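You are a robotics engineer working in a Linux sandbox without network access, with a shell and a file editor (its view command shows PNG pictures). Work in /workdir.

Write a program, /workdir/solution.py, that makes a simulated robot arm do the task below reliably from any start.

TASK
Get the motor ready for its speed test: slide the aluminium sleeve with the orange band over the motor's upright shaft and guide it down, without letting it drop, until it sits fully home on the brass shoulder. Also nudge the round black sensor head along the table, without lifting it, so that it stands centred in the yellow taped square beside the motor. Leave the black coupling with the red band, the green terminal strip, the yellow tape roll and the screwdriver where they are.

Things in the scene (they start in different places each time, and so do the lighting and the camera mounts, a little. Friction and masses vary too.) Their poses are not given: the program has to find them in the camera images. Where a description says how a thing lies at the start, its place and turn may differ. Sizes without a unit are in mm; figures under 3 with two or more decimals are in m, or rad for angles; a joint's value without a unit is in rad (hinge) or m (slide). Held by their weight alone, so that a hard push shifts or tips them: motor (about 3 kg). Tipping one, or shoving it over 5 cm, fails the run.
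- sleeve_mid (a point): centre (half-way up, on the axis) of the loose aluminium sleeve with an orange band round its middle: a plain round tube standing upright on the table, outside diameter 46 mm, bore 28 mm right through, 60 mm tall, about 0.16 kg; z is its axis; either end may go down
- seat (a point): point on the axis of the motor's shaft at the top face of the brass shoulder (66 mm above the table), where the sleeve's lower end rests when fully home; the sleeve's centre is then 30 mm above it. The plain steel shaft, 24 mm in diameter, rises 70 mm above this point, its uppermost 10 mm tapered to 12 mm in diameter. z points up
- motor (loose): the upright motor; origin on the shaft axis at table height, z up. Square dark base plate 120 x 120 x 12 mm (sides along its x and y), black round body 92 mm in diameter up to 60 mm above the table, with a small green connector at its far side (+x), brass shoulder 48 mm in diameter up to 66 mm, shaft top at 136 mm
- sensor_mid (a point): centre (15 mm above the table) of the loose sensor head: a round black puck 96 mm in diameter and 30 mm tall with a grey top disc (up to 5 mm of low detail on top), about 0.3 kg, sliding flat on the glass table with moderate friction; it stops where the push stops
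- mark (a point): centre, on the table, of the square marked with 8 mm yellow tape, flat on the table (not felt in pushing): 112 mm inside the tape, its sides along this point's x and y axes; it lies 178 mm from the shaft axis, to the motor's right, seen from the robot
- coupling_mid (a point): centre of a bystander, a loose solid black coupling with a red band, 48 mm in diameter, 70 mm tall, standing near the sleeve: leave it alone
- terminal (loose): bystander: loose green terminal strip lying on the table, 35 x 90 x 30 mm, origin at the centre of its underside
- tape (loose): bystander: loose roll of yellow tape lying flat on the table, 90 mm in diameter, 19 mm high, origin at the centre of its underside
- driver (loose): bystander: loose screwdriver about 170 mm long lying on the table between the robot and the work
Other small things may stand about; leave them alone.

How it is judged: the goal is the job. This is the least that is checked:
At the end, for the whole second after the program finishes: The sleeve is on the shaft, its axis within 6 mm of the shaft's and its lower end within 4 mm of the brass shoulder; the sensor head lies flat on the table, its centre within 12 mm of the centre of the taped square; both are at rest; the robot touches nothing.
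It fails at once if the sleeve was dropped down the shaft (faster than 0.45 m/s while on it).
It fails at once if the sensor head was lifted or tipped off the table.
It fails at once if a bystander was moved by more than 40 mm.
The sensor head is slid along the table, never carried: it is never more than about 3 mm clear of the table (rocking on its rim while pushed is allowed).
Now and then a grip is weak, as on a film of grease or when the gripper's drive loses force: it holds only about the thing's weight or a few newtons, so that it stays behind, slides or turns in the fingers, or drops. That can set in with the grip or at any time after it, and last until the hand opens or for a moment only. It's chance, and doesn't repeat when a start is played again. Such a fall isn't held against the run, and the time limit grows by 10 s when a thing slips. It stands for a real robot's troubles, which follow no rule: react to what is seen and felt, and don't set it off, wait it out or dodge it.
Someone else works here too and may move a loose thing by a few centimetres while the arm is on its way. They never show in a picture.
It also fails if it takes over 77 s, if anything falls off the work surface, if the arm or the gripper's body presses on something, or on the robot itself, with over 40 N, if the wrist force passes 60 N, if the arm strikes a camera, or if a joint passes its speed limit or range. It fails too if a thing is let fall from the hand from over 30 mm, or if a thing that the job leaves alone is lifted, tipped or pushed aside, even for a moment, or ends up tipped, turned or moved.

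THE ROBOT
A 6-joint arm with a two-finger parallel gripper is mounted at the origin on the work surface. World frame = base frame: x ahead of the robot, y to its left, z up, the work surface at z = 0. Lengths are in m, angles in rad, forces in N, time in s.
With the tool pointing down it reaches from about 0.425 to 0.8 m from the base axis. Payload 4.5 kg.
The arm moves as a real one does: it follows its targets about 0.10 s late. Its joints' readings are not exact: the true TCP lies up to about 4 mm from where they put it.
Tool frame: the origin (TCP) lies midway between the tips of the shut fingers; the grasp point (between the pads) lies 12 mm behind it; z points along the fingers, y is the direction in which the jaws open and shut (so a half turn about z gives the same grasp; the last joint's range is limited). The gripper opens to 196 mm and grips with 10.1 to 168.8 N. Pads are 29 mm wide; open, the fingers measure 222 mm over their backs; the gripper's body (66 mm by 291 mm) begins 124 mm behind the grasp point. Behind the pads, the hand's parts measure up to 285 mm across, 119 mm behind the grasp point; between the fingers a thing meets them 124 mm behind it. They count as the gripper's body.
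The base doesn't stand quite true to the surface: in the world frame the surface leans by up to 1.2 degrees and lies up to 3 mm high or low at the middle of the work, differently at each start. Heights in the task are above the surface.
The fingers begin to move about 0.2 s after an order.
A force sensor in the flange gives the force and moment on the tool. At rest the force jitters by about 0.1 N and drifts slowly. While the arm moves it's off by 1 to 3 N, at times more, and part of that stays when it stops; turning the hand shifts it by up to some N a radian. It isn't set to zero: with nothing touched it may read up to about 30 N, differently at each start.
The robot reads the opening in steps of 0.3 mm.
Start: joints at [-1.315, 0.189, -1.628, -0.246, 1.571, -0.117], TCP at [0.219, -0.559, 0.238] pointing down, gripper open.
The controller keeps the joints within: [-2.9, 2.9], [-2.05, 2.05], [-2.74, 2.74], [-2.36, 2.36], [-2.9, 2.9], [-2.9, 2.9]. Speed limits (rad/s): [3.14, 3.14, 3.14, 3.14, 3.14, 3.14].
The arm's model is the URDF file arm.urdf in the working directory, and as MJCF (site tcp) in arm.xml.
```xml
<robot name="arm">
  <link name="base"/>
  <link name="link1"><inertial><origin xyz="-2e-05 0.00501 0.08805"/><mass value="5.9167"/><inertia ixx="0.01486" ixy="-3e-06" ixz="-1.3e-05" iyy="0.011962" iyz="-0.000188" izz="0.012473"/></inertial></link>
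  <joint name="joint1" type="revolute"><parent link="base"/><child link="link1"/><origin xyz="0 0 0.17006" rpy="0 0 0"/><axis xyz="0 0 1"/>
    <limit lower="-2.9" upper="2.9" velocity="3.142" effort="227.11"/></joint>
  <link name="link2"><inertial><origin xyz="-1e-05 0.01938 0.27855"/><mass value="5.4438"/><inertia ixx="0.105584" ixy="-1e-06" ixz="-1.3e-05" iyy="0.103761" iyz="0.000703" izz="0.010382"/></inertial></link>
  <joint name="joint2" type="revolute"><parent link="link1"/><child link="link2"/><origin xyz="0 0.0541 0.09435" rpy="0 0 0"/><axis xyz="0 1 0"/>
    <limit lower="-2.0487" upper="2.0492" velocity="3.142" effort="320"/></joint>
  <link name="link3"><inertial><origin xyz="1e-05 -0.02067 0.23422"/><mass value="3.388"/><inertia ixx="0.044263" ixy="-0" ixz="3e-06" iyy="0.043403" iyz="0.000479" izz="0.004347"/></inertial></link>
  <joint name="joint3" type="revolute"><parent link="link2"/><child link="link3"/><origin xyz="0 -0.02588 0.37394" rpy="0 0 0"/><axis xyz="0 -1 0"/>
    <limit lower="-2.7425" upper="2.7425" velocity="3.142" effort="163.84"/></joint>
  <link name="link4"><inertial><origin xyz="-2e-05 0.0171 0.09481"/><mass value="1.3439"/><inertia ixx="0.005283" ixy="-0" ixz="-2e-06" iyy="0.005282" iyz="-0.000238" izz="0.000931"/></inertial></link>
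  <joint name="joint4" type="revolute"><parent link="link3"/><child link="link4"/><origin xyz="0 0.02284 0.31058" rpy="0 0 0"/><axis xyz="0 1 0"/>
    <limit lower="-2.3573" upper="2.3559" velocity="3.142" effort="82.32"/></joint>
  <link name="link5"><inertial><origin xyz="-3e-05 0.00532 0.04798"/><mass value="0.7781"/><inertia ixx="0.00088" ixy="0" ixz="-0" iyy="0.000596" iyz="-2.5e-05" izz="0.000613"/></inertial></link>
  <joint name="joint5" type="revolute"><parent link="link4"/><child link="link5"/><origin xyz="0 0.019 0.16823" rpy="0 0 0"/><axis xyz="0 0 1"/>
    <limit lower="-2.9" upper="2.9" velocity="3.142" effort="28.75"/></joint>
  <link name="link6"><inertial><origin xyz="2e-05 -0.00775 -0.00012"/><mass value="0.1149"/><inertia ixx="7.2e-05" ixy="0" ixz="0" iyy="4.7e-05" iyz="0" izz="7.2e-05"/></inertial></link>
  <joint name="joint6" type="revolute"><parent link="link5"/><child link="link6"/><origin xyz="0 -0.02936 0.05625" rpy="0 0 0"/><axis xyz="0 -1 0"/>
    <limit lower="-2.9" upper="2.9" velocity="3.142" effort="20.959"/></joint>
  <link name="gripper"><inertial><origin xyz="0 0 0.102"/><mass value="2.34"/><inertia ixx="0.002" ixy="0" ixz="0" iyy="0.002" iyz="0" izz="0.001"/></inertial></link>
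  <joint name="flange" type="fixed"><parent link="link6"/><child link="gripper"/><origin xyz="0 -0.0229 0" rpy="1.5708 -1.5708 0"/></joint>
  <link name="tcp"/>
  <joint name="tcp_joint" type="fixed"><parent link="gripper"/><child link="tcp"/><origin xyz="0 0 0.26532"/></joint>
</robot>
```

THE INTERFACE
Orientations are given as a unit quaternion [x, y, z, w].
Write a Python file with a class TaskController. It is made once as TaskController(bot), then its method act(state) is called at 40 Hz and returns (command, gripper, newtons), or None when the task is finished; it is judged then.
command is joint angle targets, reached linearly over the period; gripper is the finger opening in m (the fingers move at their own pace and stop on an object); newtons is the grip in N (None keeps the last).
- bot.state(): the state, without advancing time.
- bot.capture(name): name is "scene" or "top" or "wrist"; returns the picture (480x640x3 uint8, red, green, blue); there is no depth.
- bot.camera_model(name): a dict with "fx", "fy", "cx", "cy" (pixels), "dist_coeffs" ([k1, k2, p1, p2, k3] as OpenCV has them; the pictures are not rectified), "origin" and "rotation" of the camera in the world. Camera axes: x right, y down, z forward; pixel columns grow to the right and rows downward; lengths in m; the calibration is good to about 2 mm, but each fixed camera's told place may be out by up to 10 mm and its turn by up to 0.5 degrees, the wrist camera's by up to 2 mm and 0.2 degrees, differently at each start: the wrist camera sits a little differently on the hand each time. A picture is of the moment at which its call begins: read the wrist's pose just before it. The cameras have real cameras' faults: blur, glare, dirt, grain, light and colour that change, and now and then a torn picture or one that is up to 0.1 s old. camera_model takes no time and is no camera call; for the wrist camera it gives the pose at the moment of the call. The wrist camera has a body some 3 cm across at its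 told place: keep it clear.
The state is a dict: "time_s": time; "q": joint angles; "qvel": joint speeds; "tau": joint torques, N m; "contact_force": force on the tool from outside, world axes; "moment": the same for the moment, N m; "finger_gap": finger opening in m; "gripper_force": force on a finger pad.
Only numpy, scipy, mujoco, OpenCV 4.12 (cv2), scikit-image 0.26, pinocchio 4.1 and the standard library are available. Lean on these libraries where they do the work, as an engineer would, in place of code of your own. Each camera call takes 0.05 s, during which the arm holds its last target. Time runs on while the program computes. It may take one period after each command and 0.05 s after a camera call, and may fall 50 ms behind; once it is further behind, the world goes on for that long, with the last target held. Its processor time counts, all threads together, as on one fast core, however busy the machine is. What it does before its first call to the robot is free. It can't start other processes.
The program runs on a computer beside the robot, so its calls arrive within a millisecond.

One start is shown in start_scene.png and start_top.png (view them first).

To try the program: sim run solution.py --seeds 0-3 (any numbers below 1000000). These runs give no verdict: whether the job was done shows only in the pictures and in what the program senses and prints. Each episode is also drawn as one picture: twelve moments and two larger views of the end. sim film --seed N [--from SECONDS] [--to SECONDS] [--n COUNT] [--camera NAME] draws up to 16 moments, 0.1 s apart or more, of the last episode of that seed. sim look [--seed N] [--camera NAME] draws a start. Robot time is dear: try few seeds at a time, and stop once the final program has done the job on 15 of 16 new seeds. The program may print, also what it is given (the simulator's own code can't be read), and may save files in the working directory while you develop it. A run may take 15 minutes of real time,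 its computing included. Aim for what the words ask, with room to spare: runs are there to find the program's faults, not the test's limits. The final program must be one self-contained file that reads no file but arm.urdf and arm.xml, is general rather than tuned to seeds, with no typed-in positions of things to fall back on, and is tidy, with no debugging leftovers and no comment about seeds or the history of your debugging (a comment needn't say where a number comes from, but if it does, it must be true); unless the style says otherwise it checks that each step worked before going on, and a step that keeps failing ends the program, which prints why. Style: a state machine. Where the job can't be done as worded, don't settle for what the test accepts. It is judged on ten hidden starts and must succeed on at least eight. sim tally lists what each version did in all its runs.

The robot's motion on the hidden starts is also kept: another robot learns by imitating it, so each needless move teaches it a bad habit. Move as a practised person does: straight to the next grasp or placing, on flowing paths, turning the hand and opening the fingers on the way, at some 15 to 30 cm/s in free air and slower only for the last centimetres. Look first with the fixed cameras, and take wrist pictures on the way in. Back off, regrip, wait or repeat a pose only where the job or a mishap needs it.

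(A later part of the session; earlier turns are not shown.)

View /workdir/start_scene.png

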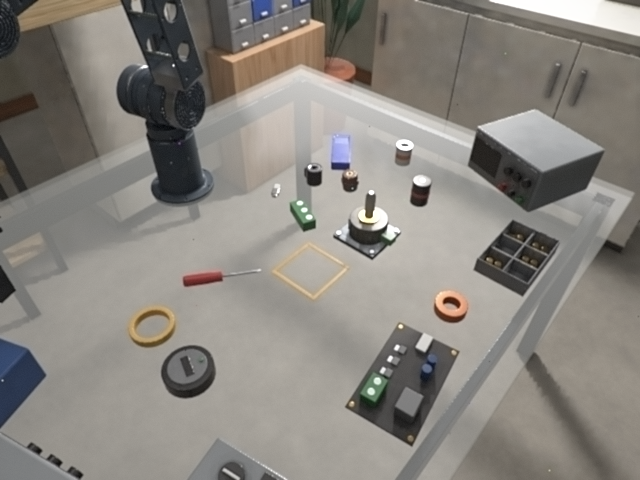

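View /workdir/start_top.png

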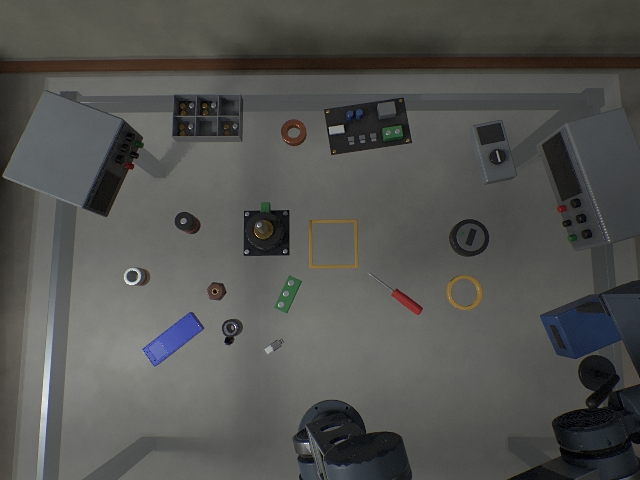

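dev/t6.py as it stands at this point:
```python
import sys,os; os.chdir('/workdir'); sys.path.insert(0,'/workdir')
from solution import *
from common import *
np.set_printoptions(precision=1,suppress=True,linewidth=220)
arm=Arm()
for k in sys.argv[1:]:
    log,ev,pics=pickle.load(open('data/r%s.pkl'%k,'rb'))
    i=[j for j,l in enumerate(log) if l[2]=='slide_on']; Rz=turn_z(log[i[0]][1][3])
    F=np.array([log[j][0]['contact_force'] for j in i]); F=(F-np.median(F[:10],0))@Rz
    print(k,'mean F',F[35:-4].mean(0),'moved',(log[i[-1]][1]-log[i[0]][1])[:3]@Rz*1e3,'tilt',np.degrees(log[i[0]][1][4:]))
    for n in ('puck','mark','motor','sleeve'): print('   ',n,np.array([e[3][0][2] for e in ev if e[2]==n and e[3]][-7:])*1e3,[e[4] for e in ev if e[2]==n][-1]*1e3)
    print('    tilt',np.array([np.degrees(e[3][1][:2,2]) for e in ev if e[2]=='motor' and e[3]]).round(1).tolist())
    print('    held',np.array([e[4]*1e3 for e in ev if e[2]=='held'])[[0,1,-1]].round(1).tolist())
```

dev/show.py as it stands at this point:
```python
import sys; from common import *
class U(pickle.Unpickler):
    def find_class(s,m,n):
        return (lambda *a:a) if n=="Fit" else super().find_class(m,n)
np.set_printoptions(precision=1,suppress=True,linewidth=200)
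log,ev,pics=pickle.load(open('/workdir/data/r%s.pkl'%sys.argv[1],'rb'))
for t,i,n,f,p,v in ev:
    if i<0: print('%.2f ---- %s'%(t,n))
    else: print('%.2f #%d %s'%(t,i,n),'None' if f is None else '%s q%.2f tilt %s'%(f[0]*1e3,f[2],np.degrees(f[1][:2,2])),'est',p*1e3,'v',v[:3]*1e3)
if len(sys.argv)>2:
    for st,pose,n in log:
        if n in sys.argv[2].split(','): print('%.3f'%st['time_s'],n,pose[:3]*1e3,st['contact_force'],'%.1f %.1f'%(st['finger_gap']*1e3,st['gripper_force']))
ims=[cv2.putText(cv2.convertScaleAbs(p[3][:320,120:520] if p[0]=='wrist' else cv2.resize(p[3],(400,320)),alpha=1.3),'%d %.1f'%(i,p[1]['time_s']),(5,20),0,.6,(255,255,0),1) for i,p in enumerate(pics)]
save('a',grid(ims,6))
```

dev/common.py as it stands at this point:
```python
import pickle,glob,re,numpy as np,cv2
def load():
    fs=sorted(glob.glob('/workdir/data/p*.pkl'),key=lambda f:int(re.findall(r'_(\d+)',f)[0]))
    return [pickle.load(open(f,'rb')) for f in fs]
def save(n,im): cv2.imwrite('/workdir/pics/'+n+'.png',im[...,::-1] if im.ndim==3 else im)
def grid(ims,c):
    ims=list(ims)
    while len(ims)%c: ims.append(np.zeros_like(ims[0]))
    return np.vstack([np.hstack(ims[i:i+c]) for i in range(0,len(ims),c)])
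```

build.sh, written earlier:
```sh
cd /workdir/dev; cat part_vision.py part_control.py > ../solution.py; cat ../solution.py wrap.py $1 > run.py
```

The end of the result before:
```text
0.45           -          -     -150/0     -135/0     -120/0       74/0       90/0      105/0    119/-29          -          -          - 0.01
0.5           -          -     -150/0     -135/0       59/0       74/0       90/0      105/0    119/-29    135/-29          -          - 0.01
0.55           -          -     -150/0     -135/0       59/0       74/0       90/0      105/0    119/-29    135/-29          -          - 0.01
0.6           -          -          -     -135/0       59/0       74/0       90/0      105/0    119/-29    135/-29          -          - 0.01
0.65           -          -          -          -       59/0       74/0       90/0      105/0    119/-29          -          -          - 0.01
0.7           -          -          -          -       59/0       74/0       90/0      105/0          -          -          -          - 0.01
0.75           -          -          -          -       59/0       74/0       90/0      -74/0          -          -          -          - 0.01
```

```bash
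cd /workdir/dev; t(){ (cat inj.py; echo "PHASE,DELAY,DUR,GAP=$1") > i.py; sh build.sh i.py; (cd ..; echo "== $1"; sim run dev/run.py --seeds $2); }; t "'carry_sleeve',0.15,0.2,0.052" 11-13; t "'lift_sleeve',0,0.1,0.0465" 14; t "'carry_sleeve',0.1,0.05,0.0465" 15
```

```text
== 'carry_sleeve',0.15,0.2,0.052
seed 11: ran (19.49 s, 0.59 s of it while the program computed)
  peaks (forces smoothed over 0.04 s; joint_speed as a share of its limit): {'wrist_N': 7.6, 'joint_speed': 0.53}
  printed:
    10.4 s: the sleeve slipped out; going to find_sleeve
    Done: the sleeve is home and the sensor head is in its square.
    key 310814 reach_puck@0.0 push_puck@3.3 leave_puck@5.6 reach_sleeve@6.0 lift_sleeve@9.5 carry_sleeve@9.9 find_sleeve@10.3 reach_sleeve@11.0 lift_sleeve@13.2 carry_sleeve@13.6 line_up@14.8 slide_on@15.5 release@16.9 check_sleeve@17.9 check_puck@18.0 end@18.1
seed 12: ran (33.61 s, 1.41 s of it while the program computed)
  peaks (forces smoothed over 0.04 s; joint_speed as a share of its limit): {'wrist_N': 11.24, 'joint_speed': 0.63}
  printed:
    10.7 s: the sleeve slipped out; going to find_sleeve
    12.8 s: the fallen sleeve has no room round it; going to move_fallen_sleeve
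    29.0 s: the sleeve isn't seen on the shoulder; going to find_sleeve
    29.8 s: the sleeve can't be seen; going to clear_view
    The fixed cameras can't see the sensor head now; it was centred after the push.
    Done: the sleeve is home and the sensor head is in its square.
    key 317132 reach_puck@0.0 push_puck@2.9 leave_puck@5.7 reach_sleeve@6.0 lift_sleeve@9.8 carry_sleeve@10.3 find_sleeve@10.7 reach_fallen_sleeve@11.3 move_fallen_sleeve@12.7 reach_fallen_sleeve@18.8 pick_fallen_sleeve@20.1 lift_sleeve@23.5 carry_sleeve@24.0 line_up@25.7 slide_on@26.1 release@27.8 check_sleeve@28.7 find_sleeve@29.0 clear_view@29.8 find_sleeve@31.8 check_puck@32.1 end@32.3
seed 13: ran (30.32 s, 0.53 s of it while the program computed)
  peaks (forces smoothed over 0.04 s; joint_speed as a share of its limit): {'wrist_N': 13.62, 'joint_speed': 0.69}; upsets: ['sleeve was moved 32 mm at 7.9 s']
  printed:
    11.0 s: the sleeve slipped out; going to find_sleeve
    13.2 s: the fallen sleeve has no room round it; going to move_fallen_sleeve
    Done: the sleeve is home and the sensor head is in its square.
    key 364116 reach_puck@0.0 push_puck@3.0 leave_puck@5.9 reach_sleeve@6.3 lift_sleeve@10.1 carry_sleeve@10.6 find_sleeve@11.0 reach_fallen_sleeve@11.6 move_fallen_sleeve@13.1 reach_fallen_sleeve@19.3 pick_fallen_sleeve@20.6 lift_sleeve@23.5 carry_sleeve@23.9 line_up@25.9 slide_on@26.4 release@27.9 check_sleeve@28.8 check_puck@28.9 end@29.0
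seed 11 drawn, picture: /workdir/pics/film_33_11.png
seed 12 drawn, picture: /workdir/pics/film_33_12.png
seed 13 drawn, picture: /workdir/pics/film_33_13.png
3 run
== 'lift_sleeve',0,0.1,0.0465
seed 14: ran (15.62 s, 0.39 s of it while the program computed)
  peaks (forces smoothed over 0.04 s; joint_speed as a share of its limit): {'wrist_N': 6.29, 'joint_speed': 0.4}
  printed:
    Done: the sleeve is home and the sensor head is in its square.
    key 334911 reach_puck@0.0 push_puck@3.1 leave_puck@4.4 reach_sleeve@4.7 lift_sleeve@8.7 carry_sleeve@9.2 line_up@10.9 slide_on@11.3 release@13.1 check_sleeve@14.1 check_puck@14.2 end@14.3
seed 14 drawn, picture: /workdir/pics/film_34_14.png
1 run
== 'carry_sleeve',0.1,0.05,0.0465
seed 15: ran (17.93 s, 0.41 s of it while the program computed)
  peaks (forces smoothed over 0.04 s; joint_speed as a share of its limit): {'wrist_N': 7.53, 'joint_speed': 0.52}
  printed:
    Done: the sleeve is home and the sensor head is in its square.
    key 320815 reach_puck@0.0 push_puck@3.0 leave_puck@6.8 reach_sleeve@7.2 lift_sleeve@11.0 carry_sleeve@11.5 line_up@13.2 slide_on@13.7 release@15.4 check_sleeve@16.4 check_puck@16.5 end@16.6
seed 15 drawn, picture: /workdir/pics/film_35_15.png
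1 run
```

```bash
cd /workdir/dev; python plot.py 310814 317132 364116 334911 320815; cp ../pics/a.png ../pics/b.png; python t6.py 310814 334911 320815 | grep -E "mean|held"; python show.py 320815 carry_sleeve | grep -E "held|carry" | cut -c1-100 | head -40;  python show.py 334911 lift_sleeve | grep -E "held|lift" | cut -c1-100; python - <<'E'
from common import *
log,ev,pics=pickle.load(open('../data/r317132.pkl','rb'))
save('a',grid([p[3] for p in pics[-10:]][1:],3))
E
```

View /workdir/pics/a.png

View /workdir/pics/b.png

```text
310814 foot height at stop 69.9 side max 1.7 fz end [ 0.6  0.5  0.4 12.3 11.7  7.1  6.5  7.   7.1  6.9  7.   7.1  2.2  1.9] held [ 0.   2.1 22.7]
317132 foot height at stop 77.2 side max 9.4 fz end [1.8 2.  5.3 7.4 9.4 8.7 8.1 6.9 6.6 6.8 6.9 6.9 4.7 3.2] held [17.8 -0.1 12.6]
364116 foot height at stop 80.0 side max 7.3 fz end [-0.5  0.4  6.3  7.5  9.   5.7  4.6  3.3  3.   3.   2.8  2.9  2.   1.8] held [17.9 -0.1 12.7]
334911 foot height at stop 65.8 side max 2.2 fz end [-0.6  4.   4.6  5.4  5.2  3.4  3.2  3.4  4.   3.7  3.8  4.5  2.1  1.9] held [-0.9  1.6 22.8]
320815 foot height at stop 65.9 side max 1.7 fz end [ 1.2  1.2  1.7 11.2 13.1 10.6  9.8  8.4  6.8  6.7  7.3  7.3  4.5  2.4] held [-0.6 -0.9 22.7]
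310814 mean F [ 0.1  0.5 -0.7] moved [ -0.7  -0.6 -71.3] tilt [-0.6 -0.2]
    held [[-0.3, 0.5, 22.8], [-0.3, 0.5, 22.8], [0.0, 2.1, 22.7]]
334911 mean F [ 0.1 -0.1 -0.2] moved [ -0.8  -0.4 -82.5] tilt [-0.4 -0.1]
    held [[-0.9, 1.2, 22.8], [-0.9, 1.2, 22.8], [-0.9, 1.6, 22.8]]
320815 mean F [ 0.2 -0.1  0.1] moved [ -0.1   0.2 -82.1] tilt [-0.   0.1]
    held [[-0.6, -0.7, 22.7], [-0.6, -0.8, 22.7], [-0.6, -0.9, 22.7]]
11.01 #22 held [-0.6 -0.7 22.7] q1.00 tilt [0. 0.] est [-0.6 -0.7 22.7] v [ 0.  -0.  -0.1]
11.26 #23 held [-0.6 -0.8 22.7] q1.00 tilt [0. 0.] est [-0.6 -0.8 22.7] v [ -0.    0.  224.9]
11.48 ---- carry_sleeve
11.66 #24 held [-0.6 -0.8 22.7] q1.00 tilt [0. 0.] est [-0.6 -0.8 22.7] v [  61.7 -122.9  163.8]
12.06 #25 held [-0.6 -0.8 22.7] q1.00 tilt [0. 0.] est [-0.6 -0.8 22.7] v [ 125.4 -249.5   20.3]
12.43 #26 held [-0.6 -0.8 22.7] q1.00 tilt [0. 0.] est [-0.6 -0.8 22.7] v [ 125.4 -249.5   20.3]
12.81 #27 held [-0.6 -0.8 22.7] q1.00 tilt [0. 0.] est [-0.6 -0.8 22.7] v [ 125.4 -249.5   20.3]
13.08 #28 held [-0.6 -0.9 22.7] q1.00 tilt [0. 0.] est [-0.6 -0.9 22.7] v [  58.  -116.2  -11.5]
13.31 #29 held [-0.6 -0.9 22.7] q1.00 tilt [0. 0.] est [-0.6 -0.9 22.7] v [ 26.2 -52.2 -48.1]
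13.53 #30 held [-0.6 -0.9 22.7] q1.00 tilt [0. 0.] est [-0.6 -0.9 22.7] v [  1.  -36.5 -50. ]
11.483 carry_sleeve [380.4 466.6 116.9] [-3.6 -3.7 -0.3] 45.9 45.0
11.508 carry_sleeve [380.8 465.9 123.2] [-2.9 -4.1  1.4] 45.9 45.0
11.533 carry_sleeve [381.4 464.7 129.1] [-3.3 -2.4  0.5] 45.9 45.0
11.558 carry_sleeve [382.2 463.1 134.7] [-3.3 -1.8  1.8] 45.9 45.0
11.583 carry_sleeve [383.1 461.2 139.9] [-3.5 -2.5  2.1] 45.9 45.0
11.608 carry_sleeve [384.3 458.9 144.7] [-3.2 -1.6  2. ] 45.9 45.0
11.633 carry_sleeve [387.2 453.1 153.3] [-3.9 -1.7  2. ] 45.9 45.0
11.658 carry_sleeve [390.8 445.8 160.3] [-4.6 -1.7  1.6] 45.9 45.0
11.733 carry_sleeve [392.9 441.7 163.3] [-2.1 -5.   5.6] 45.9 45.0
11.758 carry_sleeve [395.2 437.2 165.8] [-4.4  1.   2.2] 45.9 45.0
11.783 carry_sleeve [397.7 432.3 167.9] [-4.3 -0.6  0.8] 45.9 45.0
11.808 carry_sleeve [400.3 427.  169.7] [-4.4 -2.2  1.1] 45.9 45.0
11.833 carry_sleeve [403.1 421.5 171. ] [-4.2 -1.8  2.3] 46.4 15.3
11.858 carry_sleeve [406.1 415.6 171.9] [-5.1 -2.4  1. ] 45.9 45.1
11.883 carry_sleeve [409.1 409.5 172.6] [-3.9 -2.2  2.3] 45.9 45.0
11.908 carry_sleeve [412.2 403.3 173.2] [-4.9 -2.   2.6] 45.9 45.0
11.933 carry_sleeve [415.3 397.1 173.8] [-4.3 -2.   1.9] 45.9 45.0
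11.958 carry_sleeve [418.5 390.9 174.3] [-4.5 -1.8  2.3] 45.9 45.0
11.983 carry_sleeve [421.6 384.6 174.8] [-4.4 -2.4  2. ] 45.9 45.0
12.008 carry_sleeve [424.7 378.4 175.3] [-4.2 -3.   1.4] 45.9 45.0
12.033 carry_sleeve [431.  365.9 176.3] [-4.7 -2.6  1.3] 45.9 45.0
12.058 carry_sleeve [437.3 353.4 177.3] [-4.1 -1.6  1. ] 45.9 45.0
12.133 carry_sleeve [440.4 347.2 177.8] [-0.6 -8.5  0.4] 45.9 45.0
12.158 carry_sleeve [443.5 341.  178.4] [-5.   0.5  0.1] 45.9 45.0
12.183 carry_sleeve [446.7 334.7 178.9] [-4.3 -1.8  1. ] 45.9 45.0
12.208 carry_sleeve [449.8 328.5 179.4] [-3.9 -3.6  1. ] 45.9 45.0
12.233 carry_sleeve [452.9 322.2 179.9] [-3.  -3.3  0.7] 45.9 45.0
12.258 carry_sleeve [456.1 316.  180.4] [-3.1 -3.3  0.3] 45.9 45.0
12.283 carry_sleeve [459.2 309.8 180.9] [-3.6 -2.6  0.6] 45.9 45.0
12.308 carry_sleeve [462.3 303.5 181.4] [-4.2 -3.6  1.4] 45.9 45.0
8.69 #19 held [-0.9  1.2 22.8] q1.00 tilt [0. 0.] est [-0.9  1.2 22.8] v [-0.  -0.  -0.1]
8.69 ---- lift_sleeve
8.94 #20 held [-0.9  1.2 22.8] q1.00 tilt [0. 0.] est [-0.9  1.2 22.8] v [  0.    0.  224.9]
9.34 #21 held [-0.9  1.3 22.8] q1.00 tilt [0. 0.] est [-0.9  1.3 22.8] v [ -10.  -139.3  166.4]
9.72 #22 held [-0.9  1.3 22.8] q1.00 tilt [0. 0.] est [-0.9  1.3 22.8] v [ -20.  -277.6   30. ]
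10.09 #23 held [-0.9  1.4 22.8] q1.00 tilt [0. 0.] est [-0.9  1.4 22.8] v [ -20.1 -277.7   30. ]
10.47 #24 held [-0.9  1.4 22.8] q1.00 tilt [0. 0.] est [-0.9  1.4 22.8] v [ -16.3 -231.9    7.2]
10.74 #25 held [-0.9  1.5 22.8] q1.00 tilt [0. 0.] est [-0.9  1.5 22.8] v [  -7.2 -107.    -6.8]
10.97 #26 held [-0.9  1.5 22.8] q1.00 tilt [0. 0.] est [-0.9  1.5 22.8] v [ -2.  -60.3 -48.1]
11.19 #27 held [-0.9  1.6 22.8] q1.00 tilt [0. 0.] est [-0.9  1.6 22.8] v [ -1.3 -20.7 -50. ]
8.692 lift_sleeve [556.3 436.5  17.2] [4.2 2.3 1.9] 45.6 47.2
8.767 lift_sleeve [556.3 436.5  20. ] [ 3.7  3.3 -0.1] 45.3 44.9
8.792 lift_sleeve [556.3 436.5  22.2] [ 3.6  3.1 -0.2] 45.3 44.9
8.817 lift_sleeve [556.3 436.5  25. ] [ 5.4  4.8 -1.6] 45.3 44.9
8.842 lift_sleeve [556.3 436.5  28.4] [ 4.7  4.  -4.5] 45.3 44.9
8.867 lift_sleeve [556.3 436.5  32.3] [ 3.9  3.  -6.6] 45.3 44.9
8.892 lift_sleeve [556.3 436.5  36.8] [ 3.8  2.8 -7.5] 45.3 44.9
8.917 lift_sleeve [556.3 436.5  47.5] [ 3.7  2.6 -7.7] 45.3 44.9
8.942 lift_sleeve [556.3 436.5  60.4] [ 3.8  3.2 -7.8] 45.3 44.9
9.017 lift_sleeve [556.3 436.5  67.2] [ 4.7  4.4 -1.1] 46.4 1.7
9.042 lift_sleeve [556.3 436.5  74.1] [ 5.3  4.7 -7.1] 45.3 45.4
9.067 lift_sleeve [556.3 436.5  81.1] [ 3.   3.8 -8.2] 45.3 44.9
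9.092 lift_sleeve [556.3 436.5  88.1] [ 3.8  3.7 -7.6] 45.3 44.9
9.117 lift_sleeve [556.3 436.5  95.1] [ 2.7  3.1 -6.9] 45.3 44.9
9.142 lift_sleeve [556.3 436.5 102.1] [ 4.3  2.7 -6.4] 45.3 44.9
```

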